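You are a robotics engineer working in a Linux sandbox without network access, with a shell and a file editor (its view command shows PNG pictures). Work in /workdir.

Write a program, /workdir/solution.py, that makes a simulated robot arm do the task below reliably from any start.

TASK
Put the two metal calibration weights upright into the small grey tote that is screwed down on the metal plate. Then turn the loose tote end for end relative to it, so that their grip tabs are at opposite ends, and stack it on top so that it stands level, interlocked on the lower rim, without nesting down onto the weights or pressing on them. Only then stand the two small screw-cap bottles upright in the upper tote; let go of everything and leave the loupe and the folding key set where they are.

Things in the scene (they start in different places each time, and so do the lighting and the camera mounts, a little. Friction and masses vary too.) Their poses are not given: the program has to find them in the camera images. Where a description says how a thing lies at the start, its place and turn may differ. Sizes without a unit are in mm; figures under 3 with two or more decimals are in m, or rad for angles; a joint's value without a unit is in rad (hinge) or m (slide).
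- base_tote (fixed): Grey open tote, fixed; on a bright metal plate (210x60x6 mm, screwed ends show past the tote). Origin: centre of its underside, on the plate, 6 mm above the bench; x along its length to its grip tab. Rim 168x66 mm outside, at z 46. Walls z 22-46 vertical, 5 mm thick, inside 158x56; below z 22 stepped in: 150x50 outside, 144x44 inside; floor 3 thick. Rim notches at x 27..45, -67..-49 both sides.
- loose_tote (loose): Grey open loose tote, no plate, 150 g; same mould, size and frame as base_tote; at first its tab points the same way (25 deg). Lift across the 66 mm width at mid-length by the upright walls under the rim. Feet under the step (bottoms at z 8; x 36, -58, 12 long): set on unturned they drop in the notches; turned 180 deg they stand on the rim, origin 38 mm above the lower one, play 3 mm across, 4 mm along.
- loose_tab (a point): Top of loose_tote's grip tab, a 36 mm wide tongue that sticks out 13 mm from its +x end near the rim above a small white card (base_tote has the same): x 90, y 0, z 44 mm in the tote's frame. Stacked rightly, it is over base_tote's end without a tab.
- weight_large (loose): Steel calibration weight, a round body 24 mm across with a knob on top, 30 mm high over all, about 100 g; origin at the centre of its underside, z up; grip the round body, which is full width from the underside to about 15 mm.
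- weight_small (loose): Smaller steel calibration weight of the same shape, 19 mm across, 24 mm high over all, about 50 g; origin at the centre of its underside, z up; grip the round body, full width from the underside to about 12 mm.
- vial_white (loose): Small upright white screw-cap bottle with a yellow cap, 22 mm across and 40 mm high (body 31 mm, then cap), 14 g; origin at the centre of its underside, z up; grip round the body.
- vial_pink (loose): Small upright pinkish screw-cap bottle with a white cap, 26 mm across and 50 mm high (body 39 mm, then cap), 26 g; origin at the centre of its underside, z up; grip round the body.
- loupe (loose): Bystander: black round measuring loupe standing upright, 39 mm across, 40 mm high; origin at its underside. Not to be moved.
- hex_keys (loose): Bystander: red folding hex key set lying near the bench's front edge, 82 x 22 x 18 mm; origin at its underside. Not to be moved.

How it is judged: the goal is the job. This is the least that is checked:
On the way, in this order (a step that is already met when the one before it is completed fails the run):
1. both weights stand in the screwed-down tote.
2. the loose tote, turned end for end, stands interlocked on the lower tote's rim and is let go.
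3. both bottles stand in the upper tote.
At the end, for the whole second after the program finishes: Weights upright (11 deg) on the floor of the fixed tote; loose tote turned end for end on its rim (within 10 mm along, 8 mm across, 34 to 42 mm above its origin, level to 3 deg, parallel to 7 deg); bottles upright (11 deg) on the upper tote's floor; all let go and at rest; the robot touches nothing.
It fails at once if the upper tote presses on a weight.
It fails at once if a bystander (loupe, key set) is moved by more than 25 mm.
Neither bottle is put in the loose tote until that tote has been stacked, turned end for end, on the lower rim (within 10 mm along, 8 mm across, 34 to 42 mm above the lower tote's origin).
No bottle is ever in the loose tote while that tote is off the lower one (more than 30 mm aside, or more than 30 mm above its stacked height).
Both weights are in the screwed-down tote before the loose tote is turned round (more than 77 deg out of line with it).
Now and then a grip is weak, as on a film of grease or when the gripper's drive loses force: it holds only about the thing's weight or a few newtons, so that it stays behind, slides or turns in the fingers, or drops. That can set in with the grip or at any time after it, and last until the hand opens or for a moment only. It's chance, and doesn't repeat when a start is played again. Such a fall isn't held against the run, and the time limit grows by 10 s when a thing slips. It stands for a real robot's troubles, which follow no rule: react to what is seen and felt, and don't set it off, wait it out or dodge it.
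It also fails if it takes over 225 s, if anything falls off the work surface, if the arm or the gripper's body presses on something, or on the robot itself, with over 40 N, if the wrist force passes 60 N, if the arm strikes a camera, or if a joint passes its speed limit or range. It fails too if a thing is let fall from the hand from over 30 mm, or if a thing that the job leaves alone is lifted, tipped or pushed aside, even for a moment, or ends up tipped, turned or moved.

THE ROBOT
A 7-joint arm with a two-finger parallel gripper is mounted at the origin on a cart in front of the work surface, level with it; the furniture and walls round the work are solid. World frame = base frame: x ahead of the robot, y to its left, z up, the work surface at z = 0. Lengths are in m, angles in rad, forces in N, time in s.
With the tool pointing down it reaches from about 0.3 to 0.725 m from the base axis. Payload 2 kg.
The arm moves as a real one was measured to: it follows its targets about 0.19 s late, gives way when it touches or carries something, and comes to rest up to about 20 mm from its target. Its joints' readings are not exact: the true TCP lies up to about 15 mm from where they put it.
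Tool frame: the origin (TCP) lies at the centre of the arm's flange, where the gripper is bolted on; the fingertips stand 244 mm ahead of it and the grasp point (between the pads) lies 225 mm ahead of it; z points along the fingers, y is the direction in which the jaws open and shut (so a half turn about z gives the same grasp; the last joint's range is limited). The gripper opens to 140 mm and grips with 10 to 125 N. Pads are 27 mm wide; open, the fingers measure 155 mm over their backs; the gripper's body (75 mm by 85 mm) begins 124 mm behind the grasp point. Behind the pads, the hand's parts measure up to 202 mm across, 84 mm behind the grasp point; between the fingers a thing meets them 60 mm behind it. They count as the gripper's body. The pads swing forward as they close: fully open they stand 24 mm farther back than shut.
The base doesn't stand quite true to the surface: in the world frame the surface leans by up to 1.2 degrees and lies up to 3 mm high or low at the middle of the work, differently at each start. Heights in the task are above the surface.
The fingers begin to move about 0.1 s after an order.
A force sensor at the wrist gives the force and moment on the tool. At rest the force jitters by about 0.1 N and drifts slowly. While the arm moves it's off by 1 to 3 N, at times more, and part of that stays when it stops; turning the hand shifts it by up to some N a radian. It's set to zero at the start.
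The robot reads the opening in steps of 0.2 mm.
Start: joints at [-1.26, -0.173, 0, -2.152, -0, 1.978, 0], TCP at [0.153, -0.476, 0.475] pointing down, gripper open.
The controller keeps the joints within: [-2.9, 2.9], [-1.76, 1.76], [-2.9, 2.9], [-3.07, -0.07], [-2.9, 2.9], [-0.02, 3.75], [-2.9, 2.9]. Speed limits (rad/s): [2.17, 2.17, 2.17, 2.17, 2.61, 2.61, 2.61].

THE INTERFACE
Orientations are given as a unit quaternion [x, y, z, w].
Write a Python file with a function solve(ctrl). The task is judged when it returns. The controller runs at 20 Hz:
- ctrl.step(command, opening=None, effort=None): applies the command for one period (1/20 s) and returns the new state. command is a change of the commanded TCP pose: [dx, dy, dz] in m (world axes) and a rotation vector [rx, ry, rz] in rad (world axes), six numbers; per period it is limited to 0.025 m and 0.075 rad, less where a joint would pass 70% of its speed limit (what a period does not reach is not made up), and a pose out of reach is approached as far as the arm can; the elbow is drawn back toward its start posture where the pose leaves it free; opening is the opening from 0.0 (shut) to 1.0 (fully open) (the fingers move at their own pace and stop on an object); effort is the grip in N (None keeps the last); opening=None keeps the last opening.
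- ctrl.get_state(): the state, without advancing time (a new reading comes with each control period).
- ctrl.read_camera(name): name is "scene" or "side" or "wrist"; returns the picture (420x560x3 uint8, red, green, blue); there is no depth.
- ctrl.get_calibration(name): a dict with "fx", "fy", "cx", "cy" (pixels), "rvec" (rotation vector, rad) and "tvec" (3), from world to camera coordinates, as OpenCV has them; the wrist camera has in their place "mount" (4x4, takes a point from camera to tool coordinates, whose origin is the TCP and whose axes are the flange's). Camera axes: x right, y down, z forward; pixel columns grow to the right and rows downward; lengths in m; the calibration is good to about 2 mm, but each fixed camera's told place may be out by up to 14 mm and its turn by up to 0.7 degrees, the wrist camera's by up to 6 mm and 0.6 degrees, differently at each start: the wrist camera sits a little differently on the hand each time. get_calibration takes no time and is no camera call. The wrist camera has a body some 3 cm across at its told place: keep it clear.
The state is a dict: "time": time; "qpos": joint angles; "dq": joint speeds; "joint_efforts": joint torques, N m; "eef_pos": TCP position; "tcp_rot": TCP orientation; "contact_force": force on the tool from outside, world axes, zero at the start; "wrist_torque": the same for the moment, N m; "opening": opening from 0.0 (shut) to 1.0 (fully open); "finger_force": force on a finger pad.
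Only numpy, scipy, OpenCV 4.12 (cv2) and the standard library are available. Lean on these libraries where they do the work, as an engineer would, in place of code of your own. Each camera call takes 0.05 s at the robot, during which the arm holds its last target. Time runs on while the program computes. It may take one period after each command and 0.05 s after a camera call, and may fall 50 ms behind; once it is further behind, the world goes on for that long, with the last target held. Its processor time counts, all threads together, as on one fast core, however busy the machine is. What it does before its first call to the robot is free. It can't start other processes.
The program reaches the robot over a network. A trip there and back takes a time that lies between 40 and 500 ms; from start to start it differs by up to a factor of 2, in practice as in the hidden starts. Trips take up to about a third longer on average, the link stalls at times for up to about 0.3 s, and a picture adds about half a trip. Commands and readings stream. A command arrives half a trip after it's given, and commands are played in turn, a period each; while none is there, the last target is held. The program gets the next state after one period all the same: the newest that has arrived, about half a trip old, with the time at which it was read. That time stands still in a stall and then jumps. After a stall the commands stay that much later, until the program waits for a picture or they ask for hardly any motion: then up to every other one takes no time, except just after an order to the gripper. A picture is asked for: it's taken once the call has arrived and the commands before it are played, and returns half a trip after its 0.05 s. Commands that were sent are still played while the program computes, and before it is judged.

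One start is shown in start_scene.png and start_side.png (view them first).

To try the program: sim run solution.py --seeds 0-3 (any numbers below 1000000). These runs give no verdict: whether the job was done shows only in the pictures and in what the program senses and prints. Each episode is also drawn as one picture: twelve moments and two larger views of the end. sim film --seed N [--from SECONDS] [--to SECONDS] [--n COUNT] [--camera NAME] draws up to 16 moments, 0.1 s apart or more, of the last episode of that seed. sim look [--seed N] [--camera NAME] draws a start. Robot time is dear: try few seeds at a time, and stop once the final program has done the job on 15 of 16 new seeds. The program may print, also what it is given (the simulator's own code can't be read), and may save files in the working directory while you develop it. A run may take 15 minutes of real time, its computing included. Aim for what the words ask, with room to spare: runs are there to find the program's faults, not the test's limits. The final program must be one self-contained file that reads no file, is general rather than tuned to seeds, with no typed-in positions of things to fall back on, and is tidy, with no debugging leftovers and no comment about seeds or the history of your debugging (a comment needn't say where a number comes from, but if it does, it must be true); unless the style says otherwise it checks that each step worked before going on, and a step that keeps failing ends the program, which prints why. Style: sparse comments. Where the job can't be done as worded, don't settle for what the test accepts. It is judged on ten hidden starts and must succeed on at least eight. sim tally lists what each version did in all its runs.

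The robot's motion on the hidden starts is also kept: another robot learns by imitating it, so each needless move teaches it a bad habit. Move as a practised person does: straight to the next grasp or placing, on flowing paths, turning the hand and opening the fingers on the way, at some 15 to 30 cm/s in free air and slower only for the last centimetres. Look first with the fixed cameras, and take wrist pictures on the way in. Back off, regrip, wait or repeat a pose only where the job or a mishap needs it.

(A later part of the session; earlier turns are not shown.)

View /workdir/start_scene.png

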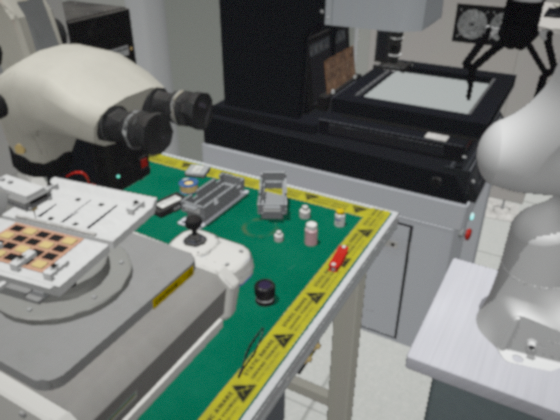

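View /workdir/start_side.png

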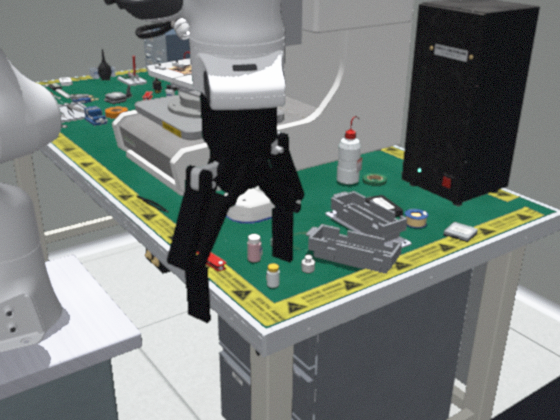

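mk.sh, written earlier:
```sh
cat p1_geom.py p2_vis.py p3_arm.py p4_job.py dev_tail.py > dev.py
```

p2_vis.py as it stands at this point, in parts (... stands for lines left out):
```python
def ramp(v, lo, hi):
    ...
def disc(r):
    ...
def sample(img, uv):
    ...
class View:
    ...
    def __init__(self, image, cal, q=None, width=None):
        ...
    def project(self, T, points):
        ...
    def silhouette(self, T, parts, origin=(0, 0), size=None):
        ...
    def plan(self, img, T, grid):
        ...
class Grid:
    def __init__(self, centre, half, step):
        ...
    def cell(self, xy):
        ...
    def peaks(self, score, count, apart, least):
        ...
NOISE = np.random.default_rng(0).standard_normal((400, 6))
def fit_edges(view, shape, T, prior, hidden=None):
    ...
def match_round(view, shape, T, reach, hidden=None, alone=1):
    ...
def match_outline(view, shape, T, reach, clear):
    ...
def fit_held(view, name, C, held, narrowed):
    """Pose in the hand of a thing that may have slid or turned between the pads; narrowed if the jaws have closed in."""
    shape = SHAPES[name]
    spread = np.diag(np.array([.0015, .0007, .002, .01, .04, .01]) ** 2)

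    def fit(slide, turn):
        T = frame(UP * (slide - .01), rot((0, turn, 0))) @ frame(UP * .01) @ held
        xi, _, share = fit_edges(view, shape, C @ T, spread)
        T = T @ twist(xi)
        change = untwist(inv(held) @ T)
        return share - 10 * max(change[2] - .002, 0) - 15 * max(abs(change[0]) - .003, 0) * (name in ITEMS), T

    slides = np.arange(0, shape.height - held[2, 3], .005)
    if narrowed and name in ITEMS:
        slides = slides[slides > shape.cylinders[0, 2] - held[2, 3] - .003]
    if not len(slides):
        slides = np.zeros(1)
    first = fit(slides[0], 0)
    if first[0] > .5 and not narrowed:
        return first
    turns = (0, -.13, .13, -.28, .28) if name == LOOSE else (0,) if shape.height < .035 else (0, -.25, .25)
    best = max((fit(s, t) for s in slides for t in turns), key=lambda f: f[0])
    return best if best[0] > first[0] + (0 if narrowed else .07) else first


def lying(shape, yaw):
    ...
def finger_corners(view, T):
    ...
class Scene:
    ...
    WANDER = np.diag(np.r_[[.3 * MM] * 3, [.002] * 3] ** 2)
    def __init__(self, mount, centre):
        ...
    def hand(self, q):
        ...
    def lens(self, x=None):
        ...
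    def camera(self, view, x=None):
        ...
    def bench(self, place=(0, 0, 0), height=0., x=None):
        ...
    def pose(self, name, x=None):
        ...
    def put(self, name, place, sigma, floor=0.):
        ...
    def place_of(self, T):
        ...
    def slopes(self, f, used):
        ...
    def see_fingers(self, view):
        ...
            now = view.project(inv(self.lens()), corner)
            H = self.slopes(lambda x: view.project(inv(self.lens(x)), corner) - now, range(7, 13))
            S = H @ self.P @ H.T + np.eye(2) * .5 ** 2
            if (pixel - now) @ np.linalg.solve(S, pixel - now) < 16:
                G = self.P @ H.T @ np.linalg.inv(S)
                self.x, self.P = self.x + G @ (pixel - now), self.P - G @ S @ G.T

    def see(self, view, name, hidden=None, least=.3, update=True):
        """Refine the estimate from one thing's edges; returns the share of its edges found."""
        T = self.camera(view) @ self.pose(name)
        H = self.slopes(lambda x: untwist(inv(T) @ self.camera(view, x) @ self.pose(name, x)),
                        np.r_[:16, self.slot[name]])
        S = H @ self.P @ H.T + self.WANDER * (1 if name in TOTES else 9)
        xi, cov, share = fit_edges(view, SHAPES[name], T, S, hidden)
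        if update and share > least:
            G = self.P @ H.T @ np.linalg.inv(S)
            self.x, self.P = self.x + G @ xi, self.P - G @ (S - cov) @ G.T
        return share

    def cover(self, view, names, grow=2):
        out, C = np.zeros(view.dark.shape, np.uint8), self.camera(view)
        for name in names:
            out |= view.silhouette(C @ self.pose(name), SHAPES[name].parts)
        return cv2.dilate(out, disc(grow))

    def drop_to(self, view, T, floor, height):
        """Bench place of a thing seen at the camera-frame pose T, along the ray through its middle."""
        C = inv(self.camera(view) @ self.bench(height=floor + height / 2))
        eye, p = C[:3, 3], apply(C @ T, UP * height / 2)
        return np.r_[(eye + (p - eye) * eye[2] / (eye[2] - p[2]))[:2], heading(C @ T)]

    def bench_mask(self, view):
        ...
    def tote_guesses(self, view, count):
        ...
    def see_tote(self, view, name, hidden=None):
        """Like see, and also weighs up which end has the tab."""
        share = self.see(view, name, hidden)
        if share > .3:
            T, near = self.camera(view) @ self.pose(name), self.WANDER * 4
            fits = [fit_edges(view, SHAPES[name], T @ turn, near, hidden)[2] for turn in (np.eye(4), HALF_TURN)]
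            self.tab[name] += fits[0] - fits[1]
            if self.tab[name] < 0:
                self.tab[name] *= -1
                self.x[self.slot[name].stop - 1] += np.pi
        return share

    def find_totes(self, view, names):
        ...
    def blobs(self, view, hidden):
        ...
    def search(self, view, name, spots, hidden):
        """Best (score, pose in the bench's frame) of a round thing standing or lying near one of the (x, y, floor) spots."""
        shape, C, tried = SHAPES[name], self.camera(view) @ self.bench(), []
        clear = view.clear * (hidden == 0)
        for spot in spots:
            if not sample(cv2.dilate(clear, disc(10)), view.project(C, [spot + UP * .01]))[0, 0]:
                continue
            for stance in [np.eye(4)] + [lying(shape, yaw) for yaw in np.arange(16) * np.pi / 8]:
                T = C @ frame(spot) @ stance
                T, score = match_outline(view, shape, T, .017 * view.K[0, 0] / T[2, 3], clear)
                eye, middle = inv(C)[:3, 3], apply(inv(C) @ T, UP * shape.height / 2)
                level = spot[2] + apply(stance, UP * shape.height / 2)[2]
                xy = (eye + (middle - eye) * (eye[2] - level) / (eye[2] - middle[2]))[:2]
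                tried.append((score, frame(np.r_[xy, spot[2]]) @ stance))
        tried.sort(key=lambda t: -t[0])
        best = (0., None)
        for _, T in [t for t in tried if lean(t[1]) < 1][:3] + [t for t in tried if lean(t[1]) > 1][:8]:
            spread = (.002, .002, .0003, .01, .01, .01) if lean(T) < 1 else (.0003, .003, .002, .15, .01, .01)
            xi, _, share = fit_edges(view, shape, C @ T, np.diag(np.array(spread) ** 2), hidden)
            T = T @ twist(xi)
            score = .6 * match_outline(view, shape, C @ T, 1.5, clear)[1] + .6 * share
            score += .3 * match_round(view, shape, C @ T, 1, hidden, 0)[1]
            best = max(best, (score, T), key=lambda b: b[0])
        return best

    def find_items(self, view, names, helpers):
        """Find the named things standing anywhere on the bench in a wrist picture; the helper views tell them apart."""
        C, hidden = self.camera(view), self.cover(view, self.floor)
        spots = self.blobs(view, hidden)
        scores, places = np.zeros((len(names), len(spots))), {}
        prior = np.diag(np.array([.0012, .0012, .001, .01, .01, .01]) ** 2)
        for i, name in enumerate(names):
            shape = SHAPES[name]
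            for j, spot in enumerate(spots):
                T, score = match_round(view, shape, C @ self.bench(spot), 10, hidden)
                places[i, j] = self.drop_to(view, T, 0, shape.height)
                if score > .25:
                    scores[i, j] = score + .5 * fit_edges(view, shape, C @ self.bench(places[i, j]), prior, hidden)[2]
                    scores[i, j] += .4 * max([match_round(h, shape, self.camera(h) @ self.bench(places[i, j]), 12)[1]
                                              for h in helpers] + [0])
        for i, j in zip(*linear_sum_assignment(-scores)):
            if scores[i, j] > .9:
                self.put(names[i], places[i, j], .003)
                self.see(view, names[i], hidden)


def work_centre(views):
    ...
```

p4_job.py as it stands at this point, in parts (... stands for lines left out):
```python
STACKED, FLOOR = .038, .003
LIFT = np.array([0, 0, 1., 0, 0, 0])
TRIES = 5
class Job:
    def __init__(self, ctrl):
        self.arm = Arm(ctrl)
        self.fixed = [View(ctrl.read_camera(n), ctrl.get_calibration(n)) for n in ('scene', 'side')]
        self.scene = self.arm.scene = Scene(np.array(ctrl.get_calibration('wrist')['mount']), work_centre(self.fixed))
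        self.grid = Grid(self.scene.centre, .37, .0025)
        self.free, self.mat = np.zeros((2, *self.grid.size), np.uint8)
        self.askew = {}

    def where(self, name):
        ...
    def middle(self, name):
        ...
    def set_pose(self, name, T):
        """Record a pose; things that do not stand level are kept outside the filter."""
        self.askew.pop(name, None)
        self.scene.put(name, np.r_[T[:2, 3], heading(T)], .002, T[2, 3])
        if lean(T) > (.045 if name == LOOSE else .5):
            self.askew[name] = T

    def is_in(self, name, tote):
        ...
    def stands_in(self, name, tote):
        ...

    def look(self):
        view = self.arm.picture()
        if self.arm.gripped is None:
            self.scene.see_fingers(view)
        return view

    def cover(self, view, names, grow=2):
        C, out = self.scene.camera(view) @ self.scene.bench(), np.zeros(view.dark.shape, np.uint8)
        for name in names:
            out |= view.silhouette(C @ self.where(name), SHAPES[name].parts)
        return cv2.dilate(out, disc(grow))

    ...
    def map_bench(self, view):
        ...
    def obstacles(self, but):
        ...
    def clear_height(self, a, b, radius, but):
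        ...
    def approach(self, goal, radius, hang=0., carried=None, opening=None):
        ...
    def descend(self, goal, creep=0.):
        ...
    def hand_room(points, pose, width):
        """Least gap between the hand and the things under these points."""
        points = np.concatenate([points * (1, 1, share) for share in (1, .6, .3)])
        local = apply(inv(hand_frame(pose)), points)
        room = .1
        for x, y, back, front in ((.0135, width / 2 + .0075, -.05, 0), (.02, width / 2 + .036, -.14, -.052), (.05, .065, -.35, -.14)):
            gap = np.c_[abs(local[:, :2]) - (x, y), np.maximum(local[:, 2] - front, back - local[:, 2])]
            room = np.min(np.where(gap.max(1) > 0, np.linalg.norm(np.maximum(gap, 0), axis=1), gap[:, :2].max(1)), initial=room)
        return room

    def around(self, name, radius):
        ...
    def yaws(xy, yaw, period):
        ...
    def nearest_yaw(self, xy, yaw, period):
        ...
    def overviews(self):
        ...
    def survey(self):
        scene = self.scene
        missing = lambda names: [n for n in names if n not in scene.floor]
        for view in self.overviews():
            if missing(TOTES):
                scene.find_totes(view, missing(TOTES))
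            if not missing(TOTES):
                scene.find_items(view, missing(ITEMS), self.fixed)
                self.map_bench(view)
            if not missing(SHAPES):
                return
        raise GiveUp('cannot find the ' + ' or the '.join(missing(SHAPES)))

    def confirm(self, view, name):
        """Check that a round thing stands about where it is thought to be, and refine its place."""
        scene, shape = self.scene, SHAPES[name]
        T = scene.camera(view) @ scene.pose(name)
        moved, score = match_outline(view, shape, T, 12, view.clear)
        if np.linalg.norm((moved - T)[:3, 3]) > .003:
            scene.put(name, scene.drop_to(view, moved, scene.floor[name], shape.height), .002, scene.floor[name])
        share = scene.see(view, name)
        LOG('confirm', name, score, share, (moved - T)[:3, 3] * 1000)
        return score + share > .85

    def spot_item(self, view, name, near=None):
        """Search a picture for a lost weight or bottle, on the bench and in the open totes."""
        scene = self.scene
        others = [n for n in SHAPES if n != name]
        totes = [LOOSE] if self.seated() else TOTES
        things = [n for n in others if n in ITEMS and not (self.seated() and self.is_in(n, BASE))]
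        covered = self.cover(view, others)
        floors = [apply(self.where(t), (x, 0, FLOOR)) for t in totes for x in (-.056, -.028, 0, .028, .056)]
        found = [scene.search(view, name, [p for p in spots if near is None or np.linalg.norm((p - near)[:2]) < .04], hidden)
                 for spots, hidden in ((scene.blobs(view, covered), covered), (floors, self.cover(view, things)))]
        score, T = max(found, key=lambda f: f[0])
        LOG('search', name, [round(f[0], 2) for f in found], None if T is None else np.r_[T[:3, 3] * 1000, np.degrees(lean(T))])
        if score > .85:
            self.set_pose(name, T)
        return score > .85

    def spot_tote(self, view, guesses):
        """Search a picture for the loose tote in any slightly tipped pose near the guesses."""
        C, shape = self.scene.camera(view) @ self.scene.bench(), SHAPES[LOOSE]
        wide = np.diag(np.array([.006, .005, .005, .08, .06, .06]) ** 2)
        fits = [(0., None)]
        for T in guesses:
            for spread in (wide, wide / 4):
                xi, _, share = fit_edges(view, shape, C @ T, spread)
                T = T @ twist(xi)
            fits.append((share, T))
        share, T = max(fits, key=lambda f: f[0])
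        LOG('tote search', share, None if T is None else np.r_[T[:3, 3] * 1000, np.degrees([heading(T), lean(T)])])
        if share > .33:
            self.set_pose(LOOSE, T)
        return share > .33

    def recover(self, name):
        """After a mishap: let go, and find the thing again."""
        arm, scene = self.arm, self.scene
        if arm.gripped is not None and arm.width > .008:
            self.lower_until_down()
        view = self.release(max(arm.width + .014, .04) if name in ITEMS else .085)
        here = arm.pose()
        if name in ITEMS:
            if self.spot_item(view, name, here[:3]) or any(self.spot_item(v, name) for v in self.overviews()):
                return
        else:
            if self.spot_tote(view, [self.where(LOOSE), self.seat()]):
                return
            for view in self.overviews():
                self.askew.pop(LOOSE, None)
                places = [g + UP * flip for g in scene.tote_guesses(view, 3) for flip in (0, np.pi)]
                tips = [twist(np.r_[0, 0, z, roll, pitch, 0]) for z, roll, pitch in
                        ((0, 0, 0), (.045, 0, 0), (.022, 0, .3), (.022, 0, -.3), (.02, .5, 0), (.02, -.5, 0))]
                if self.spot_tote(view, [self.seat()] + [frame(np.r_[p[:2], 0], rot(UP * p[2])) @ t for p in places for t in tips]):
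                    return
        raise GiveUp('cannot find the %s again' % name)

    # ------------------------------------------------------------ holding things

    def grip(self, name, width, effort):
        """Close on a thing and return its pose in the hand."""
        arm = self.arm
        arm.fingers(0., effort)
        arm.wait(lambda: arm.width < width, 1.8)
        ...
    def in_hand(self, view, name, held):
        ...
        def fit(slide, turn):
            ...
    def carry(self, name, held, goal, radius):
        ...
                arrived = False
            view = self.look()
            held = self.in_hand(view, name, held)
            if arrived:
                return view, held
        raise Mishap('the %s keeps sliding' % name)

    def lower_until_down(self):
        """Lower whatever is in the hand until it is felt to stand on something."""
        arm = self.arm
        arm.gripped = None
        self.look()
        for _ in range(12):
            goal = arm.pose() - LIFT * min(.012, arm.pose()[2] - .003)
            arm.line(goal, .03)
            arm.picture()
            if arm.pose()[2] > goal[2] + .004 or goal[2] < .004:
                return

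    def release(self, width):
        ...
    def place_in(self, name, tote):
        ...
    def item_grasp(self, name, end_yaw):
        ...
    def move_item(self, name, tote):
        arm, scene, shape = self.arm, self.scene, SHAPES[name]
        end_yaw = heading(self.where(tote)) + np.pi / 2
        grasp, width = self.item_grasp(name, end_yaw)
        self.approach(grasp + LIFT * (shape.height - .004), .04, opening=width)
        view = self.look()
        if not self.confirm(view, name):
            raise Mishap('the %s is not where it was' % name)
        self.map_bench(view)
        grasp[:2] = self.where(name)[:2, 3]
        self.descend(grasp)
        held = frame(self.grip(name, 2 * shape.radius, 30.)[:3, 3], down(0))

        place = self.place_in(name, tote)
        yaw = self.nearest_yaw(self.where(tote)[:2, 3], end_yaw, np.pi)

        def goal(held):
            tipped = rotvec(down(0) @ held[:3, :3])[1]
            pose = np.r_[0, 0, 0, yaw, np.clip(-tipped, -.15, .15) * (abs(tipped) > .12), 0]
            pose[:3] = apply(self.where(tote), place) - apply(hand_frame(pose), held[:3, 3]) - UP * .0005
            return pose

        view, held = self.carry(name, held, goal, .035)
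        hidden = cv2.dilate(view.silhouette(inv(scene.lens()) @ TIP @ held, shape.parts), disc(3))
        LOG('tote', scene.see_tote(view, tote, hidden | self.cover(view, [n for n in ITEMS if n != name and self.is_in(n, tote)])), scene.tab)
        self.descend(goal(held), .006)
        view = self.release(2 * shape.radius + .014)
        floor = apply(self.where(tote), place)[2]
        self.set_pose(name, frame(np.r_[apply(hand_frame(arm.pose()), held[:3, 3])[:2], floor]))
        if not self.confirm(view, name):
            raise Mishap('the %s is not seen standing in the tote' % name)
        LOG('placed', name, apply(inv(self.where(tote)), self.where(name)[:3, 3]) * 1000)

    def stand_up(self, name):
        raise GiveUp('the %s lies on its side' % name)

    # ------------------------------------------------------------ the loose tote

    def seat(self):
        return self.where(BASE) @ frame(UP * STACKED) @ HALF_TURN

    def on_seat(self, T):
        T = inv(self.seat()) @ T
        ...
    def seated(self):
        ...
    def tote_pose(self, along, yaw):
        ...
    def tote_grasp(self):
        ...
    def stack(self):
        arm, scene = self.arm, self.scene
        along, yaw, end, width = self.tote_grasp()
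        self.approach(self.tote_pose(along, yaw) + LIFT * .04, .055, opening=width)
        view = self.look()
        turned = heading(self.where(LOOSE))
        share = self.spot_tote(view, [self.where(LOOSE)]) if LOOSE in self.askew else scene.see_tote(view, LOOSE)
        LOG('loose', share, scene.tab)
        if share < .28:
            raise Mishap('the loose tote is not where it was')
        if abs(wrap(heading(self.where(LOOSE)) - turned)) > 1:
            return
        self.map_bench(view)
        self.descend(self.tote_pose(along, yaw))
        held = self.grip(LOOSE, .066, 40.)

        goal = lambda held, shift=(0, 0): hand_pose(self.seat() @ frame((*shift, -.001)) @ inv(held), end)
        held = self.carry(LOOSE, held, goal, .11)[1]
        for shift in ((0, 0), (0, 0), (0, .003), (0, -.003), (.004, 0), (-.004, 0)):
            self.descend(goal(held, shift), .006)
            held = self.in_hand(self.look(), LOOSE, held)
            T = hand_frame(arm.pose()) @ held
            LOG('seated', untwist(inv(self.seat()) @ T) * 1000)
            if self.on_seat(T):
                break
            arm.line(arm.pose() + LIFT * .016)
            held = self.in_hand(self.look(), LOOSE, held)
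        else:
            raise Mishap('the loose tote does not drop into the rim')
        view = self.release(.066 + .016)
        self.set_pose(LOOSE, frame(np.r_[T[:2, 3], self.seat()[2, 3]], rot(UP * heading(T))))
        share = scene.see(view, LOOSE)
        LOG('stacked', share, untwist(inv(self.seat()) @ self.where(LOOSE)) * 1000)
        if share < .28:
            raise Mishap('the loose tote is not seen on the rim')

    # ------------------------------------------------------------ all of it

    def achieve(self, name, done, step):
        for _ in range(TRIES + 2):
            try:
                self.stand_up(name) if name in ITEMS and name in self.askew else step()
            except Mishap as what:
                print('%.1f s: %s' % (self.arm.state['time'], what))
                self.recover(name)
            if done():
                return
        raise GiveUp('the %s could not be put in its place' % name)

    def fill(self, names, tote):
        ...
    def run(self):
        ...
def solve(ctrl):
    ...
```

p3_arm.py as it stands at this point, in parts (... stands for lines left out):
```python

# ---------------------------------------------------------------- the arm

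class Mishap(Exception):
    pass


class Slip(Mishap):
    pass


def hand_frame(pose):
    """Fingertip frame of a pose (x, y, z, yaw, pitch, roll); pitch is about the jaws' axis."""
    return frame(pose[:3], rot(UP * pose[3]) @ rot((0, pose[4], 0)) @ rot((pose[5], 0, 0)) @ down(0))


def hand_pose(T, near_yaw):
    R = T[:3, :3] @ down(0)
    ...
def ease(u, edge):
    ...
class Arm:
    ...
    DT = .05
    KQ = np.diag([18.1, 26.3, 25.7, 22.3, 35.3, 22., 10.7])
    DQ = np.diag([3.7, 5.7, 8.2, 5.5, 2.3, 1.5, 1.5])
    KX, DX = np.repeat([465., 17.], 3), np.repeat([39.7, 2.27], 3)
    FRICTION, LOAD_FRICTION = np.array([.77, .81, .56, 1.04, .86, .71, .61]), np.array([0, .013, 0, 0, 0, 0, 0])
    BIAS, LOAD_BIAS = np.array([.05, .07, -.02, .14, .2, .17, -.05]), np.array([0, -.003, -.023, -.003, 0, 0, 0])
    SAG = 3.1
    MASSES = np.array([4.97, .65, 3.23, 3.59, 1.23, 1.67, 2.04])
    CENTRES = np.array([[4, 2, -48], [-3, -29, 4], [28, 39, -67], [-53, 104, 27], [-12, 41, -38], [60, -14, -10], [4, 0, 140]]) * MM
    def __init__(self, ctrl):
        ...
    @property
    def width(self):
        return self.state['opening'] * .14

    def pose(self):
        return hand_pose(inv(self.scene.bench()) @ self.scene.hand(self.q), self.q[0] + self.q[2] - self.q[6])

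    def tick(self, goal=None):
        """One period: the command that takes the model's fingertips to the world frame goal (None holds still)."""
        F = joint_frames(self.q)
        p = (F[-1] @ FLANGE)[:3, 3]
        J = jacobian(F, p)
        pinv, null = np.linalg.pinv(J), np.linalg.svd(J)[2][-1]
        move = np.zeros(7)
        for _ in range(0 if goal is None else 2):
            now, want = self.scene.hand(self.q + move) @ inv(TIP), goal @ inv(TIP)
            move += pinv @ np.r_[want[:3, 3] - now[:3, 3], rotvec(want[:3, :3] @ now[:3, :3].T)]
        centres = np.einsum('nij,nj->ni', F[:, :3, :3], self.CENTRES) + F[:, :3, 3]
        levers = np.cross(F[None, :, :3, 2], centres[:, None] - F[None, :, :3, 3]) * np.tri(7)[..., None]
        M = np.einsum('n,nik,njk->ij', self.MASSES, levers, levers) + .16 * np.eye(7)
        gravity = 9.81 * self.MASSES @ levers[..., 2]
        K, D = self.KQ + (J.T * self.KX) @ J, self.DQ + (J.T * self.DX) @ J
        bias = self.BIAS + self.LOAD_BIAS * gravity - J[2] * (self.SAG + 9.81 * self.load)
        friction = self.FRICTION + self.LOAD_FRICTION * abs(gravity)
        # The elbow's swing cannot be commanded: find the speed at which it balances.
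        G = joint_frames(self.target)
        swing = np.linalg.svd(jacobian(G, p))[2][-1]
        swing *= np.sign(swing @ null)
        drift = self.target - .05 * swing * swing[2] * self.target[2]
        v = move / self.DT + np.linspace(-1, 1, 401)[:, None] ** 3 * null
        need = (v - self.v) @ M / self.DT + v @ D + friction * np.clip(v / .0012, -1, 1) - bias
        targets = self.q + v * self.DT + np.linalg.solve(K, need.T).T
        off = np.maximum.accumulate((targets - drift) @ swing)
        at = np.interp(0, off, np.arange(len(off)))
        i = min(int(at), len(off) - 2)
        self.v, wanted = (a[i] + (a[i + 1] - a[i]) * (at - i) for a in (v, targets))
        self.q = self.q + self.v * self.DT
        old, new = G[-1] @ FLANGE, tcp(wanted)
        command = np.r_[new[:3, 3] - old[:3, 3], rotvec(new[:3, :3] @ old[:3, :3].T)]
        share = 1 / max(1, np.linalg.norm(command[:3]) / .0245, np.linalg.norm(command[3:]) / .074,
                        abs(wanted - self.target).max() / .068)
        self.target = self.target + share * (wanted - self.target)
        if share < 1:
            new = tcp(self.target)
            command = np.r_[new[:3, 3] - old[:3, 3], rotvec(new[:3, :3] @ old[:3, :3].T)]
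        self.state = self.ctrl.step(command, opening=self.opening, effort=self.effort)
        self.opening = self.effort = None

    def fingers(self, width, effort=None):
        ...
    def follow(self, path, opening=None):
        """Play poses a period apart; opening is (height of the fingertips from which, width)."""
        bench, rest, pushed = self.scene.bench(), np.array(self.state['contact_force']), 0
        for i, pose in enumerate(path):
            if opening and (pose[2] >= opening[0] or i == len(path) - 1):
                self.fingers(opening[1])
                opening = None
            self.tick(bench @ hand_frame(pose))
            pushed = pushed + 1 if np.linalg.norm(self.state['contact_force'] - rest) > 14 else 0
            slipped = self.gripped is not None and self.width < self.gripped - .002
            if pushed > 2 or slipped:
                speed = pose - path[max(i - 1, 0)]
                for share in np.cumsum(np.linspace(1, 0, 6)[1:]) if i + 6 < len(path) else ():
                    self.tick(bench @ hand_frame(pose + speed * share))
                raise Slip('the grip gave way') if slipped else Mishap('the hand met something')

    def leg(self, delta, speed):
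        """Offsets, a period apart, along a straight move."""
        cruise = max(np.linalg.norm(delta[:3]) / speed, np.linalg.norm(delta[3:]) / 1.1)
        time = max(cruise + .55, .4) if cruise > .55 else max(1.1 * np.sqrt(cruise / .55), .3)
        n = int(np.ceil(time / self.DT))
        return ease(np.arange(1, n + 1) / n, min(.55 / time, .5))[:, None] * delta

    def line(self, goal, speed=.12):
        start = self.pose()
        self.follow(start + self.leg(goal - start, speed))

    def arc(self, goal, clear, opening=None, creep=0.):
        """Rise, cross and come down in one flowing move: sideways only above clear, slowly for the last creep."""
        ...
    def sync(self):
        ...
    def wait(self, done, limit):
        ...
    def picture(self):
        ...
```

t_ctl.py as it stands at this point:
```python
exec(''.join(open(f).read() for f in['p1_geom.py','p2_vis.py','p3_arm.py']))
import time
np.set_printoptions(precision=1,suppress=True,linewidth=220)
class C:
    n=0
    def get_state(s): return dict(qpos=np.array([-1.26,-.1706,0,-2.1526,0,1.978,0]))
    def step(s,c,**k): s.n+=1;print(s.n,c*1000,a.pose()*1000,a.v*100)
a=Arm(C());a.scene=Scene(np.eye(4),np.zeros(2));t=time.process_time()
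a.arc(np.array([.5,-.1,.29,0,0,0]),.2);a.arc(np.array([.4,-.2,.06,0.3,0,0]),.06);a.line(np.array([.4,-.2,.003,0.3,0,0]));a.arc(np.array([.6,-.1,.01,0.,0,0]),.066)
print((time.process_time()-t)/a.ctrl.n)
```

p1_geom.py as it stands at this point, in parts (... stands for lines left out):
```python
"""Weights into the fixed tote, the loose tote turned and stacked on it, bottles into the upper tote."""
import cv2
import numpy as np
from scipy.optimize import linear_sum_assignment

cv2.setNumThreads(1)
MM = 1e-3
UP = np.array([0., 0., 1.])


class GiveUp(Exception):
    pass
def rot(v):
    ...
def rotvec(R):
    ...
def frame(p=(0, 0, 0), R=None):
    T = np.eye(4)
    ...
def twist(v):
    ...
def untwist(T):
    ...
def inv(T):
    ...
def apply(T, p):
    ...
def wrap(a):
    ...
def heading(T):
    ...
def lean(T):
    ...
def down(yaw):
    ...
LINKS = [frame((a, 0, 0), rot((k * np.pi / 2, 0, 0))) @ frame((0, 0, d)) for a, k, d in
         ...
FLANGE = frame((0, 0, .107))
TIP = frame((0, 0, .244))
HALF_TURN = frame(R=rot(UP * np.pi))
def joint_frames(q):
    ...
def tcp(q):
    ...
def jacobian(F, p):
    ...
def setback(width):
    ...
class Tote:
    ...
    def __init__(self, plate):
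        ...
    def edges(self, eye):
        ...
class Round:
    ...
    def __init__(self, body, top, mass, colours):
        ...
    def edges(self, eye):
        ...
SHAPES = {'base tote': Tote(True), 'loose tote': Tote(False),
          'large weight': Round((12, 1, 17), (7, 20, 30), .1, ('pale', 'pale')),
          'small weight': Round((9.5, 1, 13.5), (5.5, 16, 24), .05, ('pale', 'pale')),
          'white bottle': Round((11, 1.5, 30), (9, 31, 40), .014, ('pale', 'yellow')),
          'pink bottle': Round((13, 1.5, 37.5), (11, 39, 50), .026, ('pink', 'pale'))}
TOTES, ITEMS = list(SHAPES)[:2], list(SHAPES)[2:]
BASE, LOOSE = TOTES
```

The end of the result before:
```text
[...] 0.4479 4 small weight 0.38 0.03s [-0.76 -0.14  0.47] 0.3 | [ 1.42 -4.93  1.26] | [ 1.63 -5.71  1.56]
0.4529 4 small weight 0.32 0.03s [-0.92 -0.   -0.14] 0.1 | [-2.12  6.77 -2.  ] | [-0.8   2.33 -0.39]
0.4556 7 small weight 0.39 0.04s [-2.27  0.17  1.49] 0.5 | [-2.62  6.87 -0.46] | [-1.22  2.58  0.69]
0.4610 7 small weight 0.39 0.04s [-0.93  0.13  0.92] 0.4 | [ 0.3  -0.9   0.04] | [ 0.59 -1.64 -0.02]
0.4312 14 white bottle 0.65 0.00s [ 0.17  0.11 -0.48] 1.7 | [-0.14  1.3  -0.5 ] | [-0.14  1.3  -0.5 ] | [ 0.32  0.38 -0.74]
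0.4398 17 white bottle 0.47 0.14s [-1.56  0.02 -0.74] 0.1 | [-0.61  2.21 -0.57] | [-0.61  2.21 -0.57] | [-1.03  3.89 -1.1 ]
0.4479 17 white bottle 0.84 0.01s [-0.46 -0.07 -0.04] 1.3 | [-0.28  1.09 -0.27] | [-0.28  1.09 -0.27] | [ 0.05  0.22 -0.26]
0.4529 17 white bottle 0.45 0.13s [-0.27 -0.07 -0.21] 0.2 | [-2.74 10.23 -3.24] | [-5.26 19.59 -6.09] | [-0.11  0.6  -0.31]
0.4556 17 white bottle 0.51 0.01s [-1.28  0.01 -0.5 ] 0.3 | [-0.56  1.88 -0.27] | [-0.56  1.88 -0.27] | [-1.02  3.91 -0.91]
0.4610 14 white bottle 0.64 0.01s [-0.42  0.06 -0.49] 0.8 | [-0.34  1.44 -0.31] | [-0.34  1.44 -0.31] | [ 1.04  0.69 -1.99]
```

```bash
cd /workdir; python3 - <<'E'
s=open('p2_vis.py').read()
s=s.replace("shape.height - held[2, 3], .005)","shape.height - held[2, 3], .008 if name == LOOSE else .005)").replace("if first[0] > .5 and not narrowed","if first[0] > .45 and not narrowed")
a=s.index("    def cover(");b=s.index("    def drop_to")
s=s[:a]+s[b:]
s=s.replace("def find_items(self, view, names, helpers):","def find_items(self, view, names, hidden, helpers):").replace("""        C, hidden = self.camera(view), self.cover(view, self.floor)
        spots = self.blobs(view, hidden)
""","""        C, spots = self.camera(view), self.blobs(view, hidden)
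""")
s=s.replace("def see(self, view, name, hidden=None, least=.3, update=True):","def see(self, view, name, hidden=None):").replace("if update and share > least:","if share > .3:")
open('p2_vis.py','w').write(s)

s=open('p3_arm.py').read()
s=s.replace("    def tick(self","""    def reaches(self, pose):
        \"\"\"Whether the pose can be had with room to spare at every joint.\"\"\"
        q, want = self.q.copy(), self.scene.bench() @ hand_frame(pose) @ inv(TIP)
        for _ in range(40):
            F = joint_frames(q)
            T = F[-1] @ FLANGE
            J, error = jacobian(F, T[:3, 3]), np.r_[want[:3, 3] - T[:3, 3], rotvec(want[:3, :3] @ T[:3, :3].T)]
            pinv = np.linalg.pinv(J)
            q += np.clip(pinv @ error - .3 * (np.eye(7) - pinv @ J)[2] * q[2], -.2, .2)
        return np.linalg.norm(error) < .003 and (q > self.LOW).all() and (q < self.HIGH).all()

    def tick(self""")
s=s.replace("    MASSES =","    LOW, HIGH = np.array([[-2.6, -1.4, -2.6, -2.85, -2.6, .6, -2.65], [2.6, 1.4, 2.6, -.75, 2.6, 3.5, 2.65]])\n    MASSES =")
s=s.replace("raise Slip('the grip gave way') if slipped else Mishap('the hand met something')","raise Mishap('the grip gave way' if slipped else 'the hand met something')").replace("\n\nclass Slip(Mishap):\n    pass\n","")
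s=s.replace("    def line(self","""    def back_off(self):
        self.picture()
        self.gripped = self.gripped and self.width
        self.line(self.pose() + (0, 0, .02, 0, 0, 0))

    def line(self""") if 0 else s
open('p3_arm.py','w').write(s)

s=open('p4_job.py').read()
s=s.replace("missing(ITEMS), self.fixed)","missing(ITEMS), self.cover(view, scene.floor), self.fixed)")
s=s.replace("""        for x, y, back, front in ((.0135, width / 2 + .0075, -.05, 0), (.02, width / 2 + .036, -.14, -.052), (.05, .065, -.35, -.14)):
""","""        for x, y, back, front in ((.0135, width / 2 + .0075, -.05, 0), (.02, width / 2 + .036, -.14, -.052),
                                  (.045, .065, -.2, -.14), (.1, .065, -.35, -.2)):
""")
a=s.index("    def confirm");b=s.index("    def spot_item")
s=s[:a]+'''    def confirm(self, view, name):
        """Check that a round thing stands about where it is thought to be, and refine its place."""
        scene, shape = self.scene, SHAPES[name]
        T = scene.camera(view) @ scene.pose(name)
        spread = np.diag(np.array([.0015, .0015, .0007, .005, .005, .005]) ** 2)
        fits = []
        for start in (T, match_outline(view, shape, T, 12, view.clear)[0], match_round(view, shape, T, 12)[0]):
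            xi, _, share = fit_edges(view, shape, start, spread)
            start = start @ twist(xi)
            fits.append((share + .5 * match_outline(view, shape, start, 1.5, view.clear)[1], start))
        score, seen = max(fits, key=lambda f: f[0])
        LOG('confirm', name, score, (seen - T)[:3, 3] * 1000)
        if score < .52:
            return False
        if np.linalg.norm((seen - T)[:3, 3]) > .0025:
            scene.put(name, scene.drop_to(view, seen, scene.floor[name], shape.height), .002, scene.floor[name])
        scene.see(view, name)
        return True

'''+s[b:]
s=s.replace("""            self.lower_until_down()
        view = self.release(max(arm.width + .014, .04) if name in ITEMS else .085)
""","""            self.lower_until_down()
        view = self.release(2 * SHAPES[name].radius + .014 if name in ITEMS else .082)
""")
a=s.index("    def grip(");b=s.index("    def lower_until_down")
s=s[:a]+'''    def grip(self, name, least, most, effort):
        """Close on a thing whose width is within these bounds, and return its pose in the hand."""
        arm = self.arm
        arm.fingers(0., effort)
        arm.wait(lambda: arm.width < most, 1.8)
        firm = arm.wait(lambda: arm.state['finger_force'] > .7 * effort, .4)
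        arm.sync()
        LOG('grip', name, arm.width * 1000, arm.state['finger_force'])
        if not firm or not least - .0045 < arm.width < most + .001:
            raise Mishap('no firm grip on the ' + name)
        arm.gripped, arm.load = arm.width, SHAPES[name].mass
        held = inv(hand_frame(arm.pose())) @ self.where(name)
        held[1, 3] -= apply(held, UP * SHAPES[name].height / 2)[1]
        return held

    def in_hand(self, view, name, held):
        arm = self.arm
        if arm.width < .007:
            raise Mishap('the %s was lost' % name)
        share, T = fit_held(view, name, inv(self.scene.lens()) @ TIP, held, arm.width < arm.gripped - .002)
        LOG('in hand', name, share, untwist(inv(held) @ T) * 1000, arm.width * 1000)
        arm.gripped = arm.width
        return T if share > .2 else held

    @staticmethod
    def hang(name, pose, held):
        return pose[2] - apply(hand_frame(pose) @ held, np.concatenate(SHAPES[name].parts))[:, 2].min()

    def carry(self, name, held, goal, radius):
        """Bring a thing to just above goal(held); returns a picture from there and the pose in the hand."""
        for _ in range(TRIES):
            try:
                self.approach(goal(held), radius, self.hang(name, goal(held), held), name)
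            except Mishap as what:
                if self.arm.width < .007:
                    raise Mishap('the %s was lost' % name)
                self.report(what)
                held = self.in_hand(self.look(), name, held)
                self.arm.line(self.arm.pose() + LIFT * .015)
                continue
            view = self.look()
            return view, self.in_hand(view, name, held)
        raise Mishap('the %s keeps sliding' % name)

'''+s[b:]
s=s.replace("self.grip(name, 2 * shape.radius, 30.)","self.grip(name, 2 * shape.radius, 2 * shape.radius, 30.)").replace("self.grip(LOOSE, .066, 40.)","self.grip(LOOSE, .066, .066, 40.)")
a=s.index("    def stand_up");b=s.index("    # ------------------------------------------------------------ the loose tote")
s=s[:a]+'''    # ------------------------------------------------------------ things that fell over

    def slant_grasps(self, name, T, points):
        """(room, pose) of the grasps of a thing lying at T with the hand leaning toward its top."""
        shape, axis, out = SHAPES[name], np.arctan2(T[1, 2], T[0, 2]), []
        tip = apply(T, UP * (.6 * shape.cylinders[0, 2] if shape.height < .035 else .012))
        rise = .002 + .0135 * np.sin(SLANT) - shape.radius
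        tip = tip + UP * rise + T[:3, 2] * rise / np.tan(SLANT)
        for turn, pitch in ((0, SLANT), (np.pi, -SLANT)):
            for yaw in self.yaws(tip, axis + turn, 2 * np.pi):
                pose = np.r_[tip, yaw, pitch, 0]
                room = self.hand_room(points, pose, 2 * shape.radius + .016)
                if room > .002 and self.arm.reaches(pose) and self.arm.reaches(pose + LIFT * .06):
                    out.append((abs(yaw - self.arm.pose()[3]), pose))
        return [pose for _, pose in sorted(out, key=lambda o: o[0])]

    def open_places(self, name):
        """Places on the bare mat well within reach, the roomy and near ones first."""
        points = self.obstacles(name)[::3, :2]
        xy = self.grid.xy[::6, ::6][cv2.erode(self.mat, disc(8))[::6, ::6] > 0]
        xy = xy[abs(np.linalg.norm(xy, axis=1) - .5) < .12]
        room = cKDTree(points).query(xy)[0]
        cost = np.linalg.norm(xy - self.middle(name)[:2], axis=1) - 6 * np.minimum(room, .06)
        return xy[np.argsort(cost)][:40]

    def relook(self, name):
        view = self.look()
        if not self.spot_item(view, name, self.middle(name)):
            raise Mishap('the %s is not where it was' % name)
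        self.map_bench(view)

    def put_down(self, name, held, pose):
        """Set a thing down on the bench, the hand's x, y and turn as in pose."""
        hang = self.hang(name, pose, held)
        pose = np.r_[pose[:2], max(hang, .002 + .0135 * abs(np.sin(pose[4]))), pose[3:]]
        self.approach(pose, .06, max(hang, .02), name)
        self.descend(pose, .006)
        self.release(self.arm.width + .02)
        self.set_pose(name, hand_frame(pose) @ held)
        self.arm.line(self.arm.pose() + LIFT * .06)

    def shift(self, name):
        """Take a lying thing from above and lay it where the hand can get at it aslant."""
        shape, T, points = SHAPES[name], self.where(name), self.around(name, .1)
        axis, middle, options = np.arctan2(T[1, 2], T[0, 2]), self.middle(name), []
        for yaw in self.yaws(middle, axis, np.pi / 8):
            endwise, across = abs(np.sin(yaw - axis)), abs(np.cos(yaw - axis))
            span = shape.height * endwise + 2 * shape.radius * across
            body = apply(T, UP * (shape.height / 2 if endwise > .3 else shape.cylinders[0, 2] / 2))
            for aside in (0, -.003, .003, -.006, .006):
                for gap in (.006, .002):
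                    pose = np.r_[body + rot(UP * yaw) @ (aside, 0, .0025 - shape.radius), yaw, 0, 0]
                    room = min(self.hand_room(points, pose, span + 2 * gap), .003)
                    cost = 4 * endwise * across + endwise + 100 * (abs(aside) - gap) - 1000 * room + .3 * abs(yaw)
                    options.append((cost, room, pose, span, gap))
        _, room, grasp, span, gap = min(options, key=lambda o: o[0])
        LOG('shift', room * 1000, grasp * 1000, span * 1000)
        if room < -.001:
            raise GiveUp('the %s lies where the fingers cannot get at it' % name)
        everything = self.obstacles(name)
        for xy in self.open_places(name):
            near = everything[np.linalg.norm(everything[:, :2] - xy, axis=1) < .3]
            for laid in np.arctan2(xy[1], xy[0]) + np.pi / 2 * np.array([-1, 1]):
                if self.slant_grasps(name, frame(np.r_[xy, 0]) @ lying(shape, laid), near):
                    self.approach(grasp + LIFT * .02, .045, opening=span + 2 * gap)
                    self.descend(grasp, .006)
                    held = self.grip(name, 2 * shape.radius, span, 30.)
                    yaw = self.nearest_yaw(xy, grasp[3] + laid - axis, np.pi if len(self.yaws(xy, grasp[3] + laid - axis, 2 * np.pi)) == 0 else 2 * np.pi)
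                    self.put_down(name, held, np.r_[xy, 0, yaw, 0, 0])
                    return self.relook(name)
        raise GiveUp('no room to stand the %s up' % name)

    def stand_up(self, name):
        """Grip a lying thing with the hand leaning one way, and set it down with the hand leaning the other."""
        arm, width = self.arm, 2 * SHAPES[name].radius
        self.approach(np.r_[self.middle(name)[:2], .04, self.nearest_yaw(self.middle(name), 0, .1), 0, 0], .05, opening=.06)
        self.relook(name)
        if name not in self.askew:
            return
        points = self.around(name, .3)
        grasps = self.slant_grasps(name, self.where(name), points) if self.where(name)[2, 3] < width / 2 + .002 else []
        if not grasps:
            return self.shift(name)
        grasp, points = grasps[0], self.obstacles(name)
        poses = (np.r_[xy, .011, grasp[3] + turn, -grasp[4], 0] for xy in self.open_places(name)[::4]
                 for turn in np.array([0, 1, -1, 2, -2, 3, -3]) * np.pi / 4)
        upright = next((p for p in poses if self.hand_room(points, p, width + .02) > .006 and arm.reaches(p)), None)
        LOG('slant', grasp * 1000, None if upright is None else upright * 1000)
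        if upright is None:
            raise GiveUp('no room to stand the %s up' % name)
        self.approach(grasp + LIFT * .02, .06, .01, opening=width + .016)
        self.descend(grasp, .006)
        self.put_down(name, self.grip(name, width, width, 30.), upright)
        self.approach(np.r_[self.middle(name)[:2], .05, upright[3], 0, 0], .05)
        self.relook(name)

'''+s[b:]
s=s.replace("TRIES = 5","SLANT = .75\nTRIES = 5")
a=s.index("    def achieve");b=s.index("    def run")
s=s[:a]+'''    def report(self, what):
        self.mishaps += 1
        print('%.1f s: %s' % (self.arm.state['time'], what))

    def achieve(self, name, done, step):
        for _ in range(2 * TRIES):
            if done():
                return
            try:
                self.stand_up(name) if name in ITEMS and name in self.askew else step()
            except Mishap as what:
                self.report(what)
                self.recover(name)
        raise GiveUp('the %s could not be put in its place' % name)

    def fill(self, names, tote):
        here, there = self.arm.pose()[:3], self.middle(tote)
        detour = lambda n: np.linalg.norm((self.middle(n) - here)[:2]) - np.linalg.norm((self.middle(n) - there)[:2])
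        for _ in range(TRIES):
            before = self.mishaps
            for name in sorted(names, key=detour):
                self.achieve(name, lambda: self.stands_in(name, tote), lambda: self.move_item(name, tote))
            if self.mishaps == before:
                return
            # A falling thing may have knocked the other one over.
            yaw = self.nearest_yaw(there, heading(self.where(tote)) + np.pi / 2, np.pi)
            self.approach(np.r_[there + UP * .02, yaw, 0, 0], .06, opening=.11)
            view = self.look()
            for name in [n for n in names if not self.confirm(view, n)]:
                self.report('the %s no longer stands in the tote' % name)
                self.find_item(view, name)
            if all(self.stands_in(name, tote) for name in names):
                return
        raise GiveUp('things keep falling over in the ' + tote)

'''+s[b:]
s=s.replace("        self.askew = {}\n","        self.askew, self.mishaps = {}, 0\n")
a=s.index("    def recover");b=s.index("    # ------------------------------------------------------------ holding")
s=s[:a]+'''    def find_item(self, view, name):
        if not (self.spot_item(view, name, self.arm.pose()[:3]) or any(self.spot_item(v, name) for v in self.overviews())):
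            raise GiveUp('cannot find the %s again' % name)

    def find_tote(self, view):
        if self.spot_tote(view, [self.where(LOOSE), self.seat()]):
            return
        tips = [twist(np.r_[0, 0, z, roll, pitch, 0]) for z, roll, pitch in
                ((0, 0, 0), (.048, 0, 0), (.024, 0, .33), (.024, 0, -.33), (.02, .5, 0), (.02, -.5, 0))]
        for view in self.overviews():
            places = [frame(np.r_[g[:2], 0], rot(UP * (g[2] + flip)))
                      for g in self.scene.tote_guesses(view, 3) for flip in (0, np.pi)]
            if self.spot_tote(view, [self.seat()] + [p @ t for p in places for t in tips]):
                return
        raise GiveUp('cannot find the loose tote again')

    def recover(self, name):
        """After a mishap: set down whatever is held, let go, and find the thing again."""
        if self.arm.gripped is not None and self.arm.width > .007:
            self.lower_until_down()
        view = self.release(max(self.arm.width + .008, 2 * SHAPES[name].radius + .014) if name in ITEMS else .082)
        self.find_item(view, name) if name in ITEMS else self.find_tote(view)

'''+s[b:]
s=s.replace("""        shape, C, tried""","""        shape, C, tried""")
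s=s.replace("""            fits.append((share, T))
        share, T = max""","""            twin = np.linalg.norm(untwist(inv(self.where(BASE)) @ T)[:3]) < .02
            fits.append((0. if twin else share, T))
        share, T = max""")
s=s.replace("""        self.scene.put(name, np.r_[T[:2, 3], heading(T)], .002, T[2, 3])
        if lean(T) > (.045 if name == LOOSE else .5):
            self.askew[name] = T
""","""        floor = T[2, 3]
        if name == LOOSE and self.on_seat(T):
            floor = self.seat()[2, 3]
        elif abs(floor) < .0025:
            floor = 0.
        self.scene.put(name, np.r_[T[:2, 3], heading(T)], .002, floor)
        if lean(T) > .5 or name == LOOSE and not self.on_seat(T) and (floor or lean(T) > .045):
            self.askew[name] = T
""").replace("self.set_pose(LOOSE, frame(np.r_[T[:2, 3], self.seat()[2, 3]], rot(UP * heading(T))))","self.set_pose(LOOSE, T)")
open('p4_job.py','w').write(s)
s=open('p1_geom.py').read()
s=s.replace("import linear_sum_assignment\n","import linear_sum_assignment\nfrom scipy.spatial import cKDTree\n")
open('p1_geom.py','w').write(s)
E
cat >> dev_tail.py <<'E'

# fault injection (development only): open the fingers some steps after the n-th grip
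import json,os
_F=json.load(open('faults.json')) if os.path.exists('faults.json') else {}
_grip=Job.grip
def grip(self,name,*a):
    r=_grip(self,name,*a);key='%.5f'%self.arm.ctrl.get_calibration('side')['tvec'][0]
    n=_D['ng']=_D.get('ng',{});n[name]=n.get(name,0)+1
    f=_F.get(key,_F.get('*',{})).get(name)
    if f is not None and n[name]==1: _D['fault']=[len(_D['steps'])+f,self.arm.width]
    return r
Job.grip=grip
_step=_C.step
def step(s,cmd,**k):
    f=_D.get('fault');n=len(_D['steps'])
    if f and n==f[0]: k['opening']=(f[1]+.008)/.14;LOG('INJECT DROP')
    if f and n==f[0]+5: k['opening']=0.
    return _step(s,cmd,**k)
_C.step=step
E
echo '{"-0.43988":{"large weight":22,"pink bottle":2},"-0.45565":{"white bottle":20,"loose tote":3},"-0.46101":{"small weight":36,"pink bottle":22}}' > faults.json
sh mk.sh; sim run dev.py --seeds 0-1 | grep -v -e room -e '] tote 0'
```

```text
seed 0: ran (86.28 s, 6.08 s of it while the program computed)
  peaks (forces smoothed over 0.04 s; joint_speed as a share of its limit): {'wrist_N': 35.16, 'joint_speed': 0.56}
  printed:
    7.5 [3] confirm large weight 0.93 [ 0.7 -1.8  0.1]
    9.1 [3] grip large weight 21.43 29.85
    10.2 [3] INJECT DROP
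    11.7 s: the large weight was lost
    13.1 [5] search large weight [0.0, np.float64(1.0)] [ 496.9 -117.    21.    90. ]
    14.7 [6] search large weight [0.0, np.float64(0.94)] [ 497.2 -115.6   21.    89.9]
    14.9 [6] shift 1.73 [ 511.7 -114.8   11.5   56.4    0.     0. ] 24.00
    18.7 [6] grip large weight 21.66 30.67
    26.1 [8] search large weight [np.float64(1.21), 0.0] [409.3 111.3  12.   90.1]
    27.5 [9] search large weight [np.float64(1.2), 0.0] [409.  112.4  12.   90.1]
    29.1 [9] slant [  411.2   103.3    11.2 -1338.3   750.      0. ] [  411.4    23.     11.  -1338.3  -750.      0. ]
    32.5 [9] grip large weight 21.20 31.75
    41.1 [11] search large weight [np.float64(1.22), 0.0] [413.5  24.    0.    0.4]
    43.6 [12] confirm large weight 1.02 [ 0.5  1.  -0.3]
    45.4 [12] grip large weight 21.66 29.30
    47.8 [13] in hand large weight 0.27 [-0.3  0.   0.5  0.6 16.  -0. ] 21.66
    50.4 [14] confirm large weight 0.82 [-0.  -0.1 -0.2]
    50.4 [14] placed large weight [27.9 -0.1  3. ]
    53.1 [15] confirm small weight 0.99 [ 0.8 -0.5 -0.3]
    54.6 [15] grip small weight 16.42 30.25
    57.2 [16] in hand small weight 0.34 [-0.4  0.   0.6  0.1 10.8  0. ] 16.42
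    59.7 [17] confirm small weight 0.89 [ 0.1  0.1 -0.2]
    59.7 [17] placed small weight [-23.9  -0.6   3. ]
    61.6 [18] confirm large weight 0.92 [-0.6  0.1 -0.5]
    61.6 [18] confirm small weight 0.82 [-0.3  0.2  0. ]
    63.8 [19] loose 0.44 {'loos': 0.21, 'base': 0.23}
    65.5 [19] grip loose tote 64.75 43.25
    69.7 [20] in hand loose tote 0.39 [-0.6 -0.1  0.7 -1.3  5.1  1.2] 64.75
    72.0 [21] in hand loose tote 0.42 [-0.1 -0.   0.  -0.6  1.2 -0.1] 64.75
    72.0 [21] seated [ 0.  -0.5 -0.1 -0.9  1.  -0.1]
    73.1 [22] stacked 0.40 [ 0.2 -0.6 -0.  -0.  -0.  -0.4]
    76.8 [23] confirm pink bottle 1.21 [ 0.4 -0.7 -0. ]
    78.6 [23] grip pink bottle 24.17 29.52
    78.7 [23] INJECT DROP
    81.5 [24] in hand pink bottle 0.36 [   3.6   -0.    -4.1    1.3 -249.9    0.2] 22.57
    82.8 s: the hand met something
    giving up: the hand met something
    arm err rms [ 7.2  2.6  6.8  1.4 14.1  2.3] max [36.1 10.9 36.8  3.8 69.8  5.3]
    key -0.43988 x [ -3.5   6.   -1.8  -2.6  14.2   0.  -16.3  -2.8  -2.3   2.7   7.1   8.2   3.8   3.3   3.4   6.1]
seed 1: ran (74.93 s, 1.67 s of it while the program computed)
  peaks (forces smoothed over 0.04 s; joint_speed as a share of its limit): {'wrist_N': 6.35, 'joint_speed': 0.56}
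  printed:
    7.7 [3] confirm large weight 1.01 [ 0.  -1.7 -0.1]
    9.2 [3] grip large weight 22.12 22.26
    9.7 s: the hand met something
    10.7 [4] in hand large weight 0.36 [-1.  -0.   0.1 -0.2  1.4  0. ] 21.66
    14.0 [5] in hand large weight 0.38 [-0.   0.   0.1 -0.5 -1.   0. ] 21.66
    16.7 [6] confirm large weight 0.94 [-0.8  0.  -0.1]
    16.7 [6] placed large weight [25.9 -0.7  3. ]
    19.5 [7] confirm small weight 1.06 [ 0.9 -0.1  0.2]
    21.1 [7] grip small weight 16.42 30.54
    23.9 [8] in hand small weight 0.37 [-0.3 -0.1  0.5  0.1  7.3 -0. ] 16.42
    26.5 [9] confirm small weight 0.98 [0.1 0.1 0. ]
    26.5 [9] placed small weight [-25.9  -1.    3. ]
    28.5 [10] confirm large weight 0.94 [-1.6 -0.2  0.1]
    28.6 [10] confirm small weight 0.81 [-1.3  0.1 -0. ]
    31.0 [11] loose 0.57 {'loos': 0.2, 'base': 0.24}
    32.8 [11] grip loose tote 64.52 42.79
    32.9 [11] INJECT DROP
    34.2 s: the loose tote was lost
    35.5 [12] tote search 0.60 [ 470.3 -193.8   -0.5 -156.2    0.8]
    37.6 [13] loose 0.59 {'loos': 0.31, 'base': 0.24}
    39.4 [13] grip loose tote 64.52 42.37
    42.5 [14] in hand loose tote 0.61 [-0.3  0.1  1.1  1.2  2.8 -0.1] 64.52
    44.7 [15] in hand loose tote 0.66 [-0.   0.   0.1  0.7  0.5  0.1] 64.52
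    44.7 [15] seated [ 1.1 -1.   0.8 -1.6 -4.2 -0.5]
    45.9 [16] stacked 0.60 [ 1.2 -1.4 -0.  -0.  -0.  -1.5]
    49.7 [17] confirm white bottle 1.17 [ 1.3 -0.  -0. ]
    51.5 [17] grip white bottle 20.29 26.63
    51.9 s: the hand met something
    52.8 [18] in hand white bottle 0.68 [-0.3 -0.1  0.6  1.4 -5.2  0. ] 20.06
    53.3 [18] INJECT DROP
    54.5 s: the grip gave way
    55.5 [19] in hand white bottle 0.41 [  3.7   0.1 -26.5  -1.3  90.   -0. ] 17.56
    58.2 [20] in hand white bottle 0.45 [  0.3   0.1   0.5  -0.5 -13.6  -0. ] 17.56
    60.8 [21] confirm white bottle 1.01 [-1.   2.4 -0. ]
    60.8 [21] placed white bottle [-27.    3.6   3. ]
    63.3 [22] confirm pink bottle 1.20 [ 1.  -0.3  0.6]
    65.2 [22] grip pink bottle 24.40 29.26
    68.0 [23] in hand pink bottle 0.64 [ 0.5 -0.  -1.   1.8 -1.8 -0. ] 24.40
    70.6 [24] confirm pink bottle 1.01 [-0.  -0.5  0.5]
    70.6 [24] placed pink bottle [25.8  0.4  3. ]
    72.5 [25] confirm white bottle 1.18 [-1.7 -0.3 -0.1]
    72.6 [25] confirm pink bottle 0.85 [-1.4 -0.4 -0.6]
    done
    arm err rms [1.3 0.8 1.  1.5 2.7 2.5] max [2.9 2.1 2.  6.7 7.2 7.3]
    key -0.45565 x [ -3.2   1.6   3.9  -3.2  12.4  -1.8 -19.4   3.3  -2.1   2.3   3.7   5.    3.9   3.5  -6.4  -4. ]
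seed 0 drawn, picture: /workdir/pics/film_26_0.png
seed 1 drawn, picture: /workdir/pics/film_26_1.png
2 run
```

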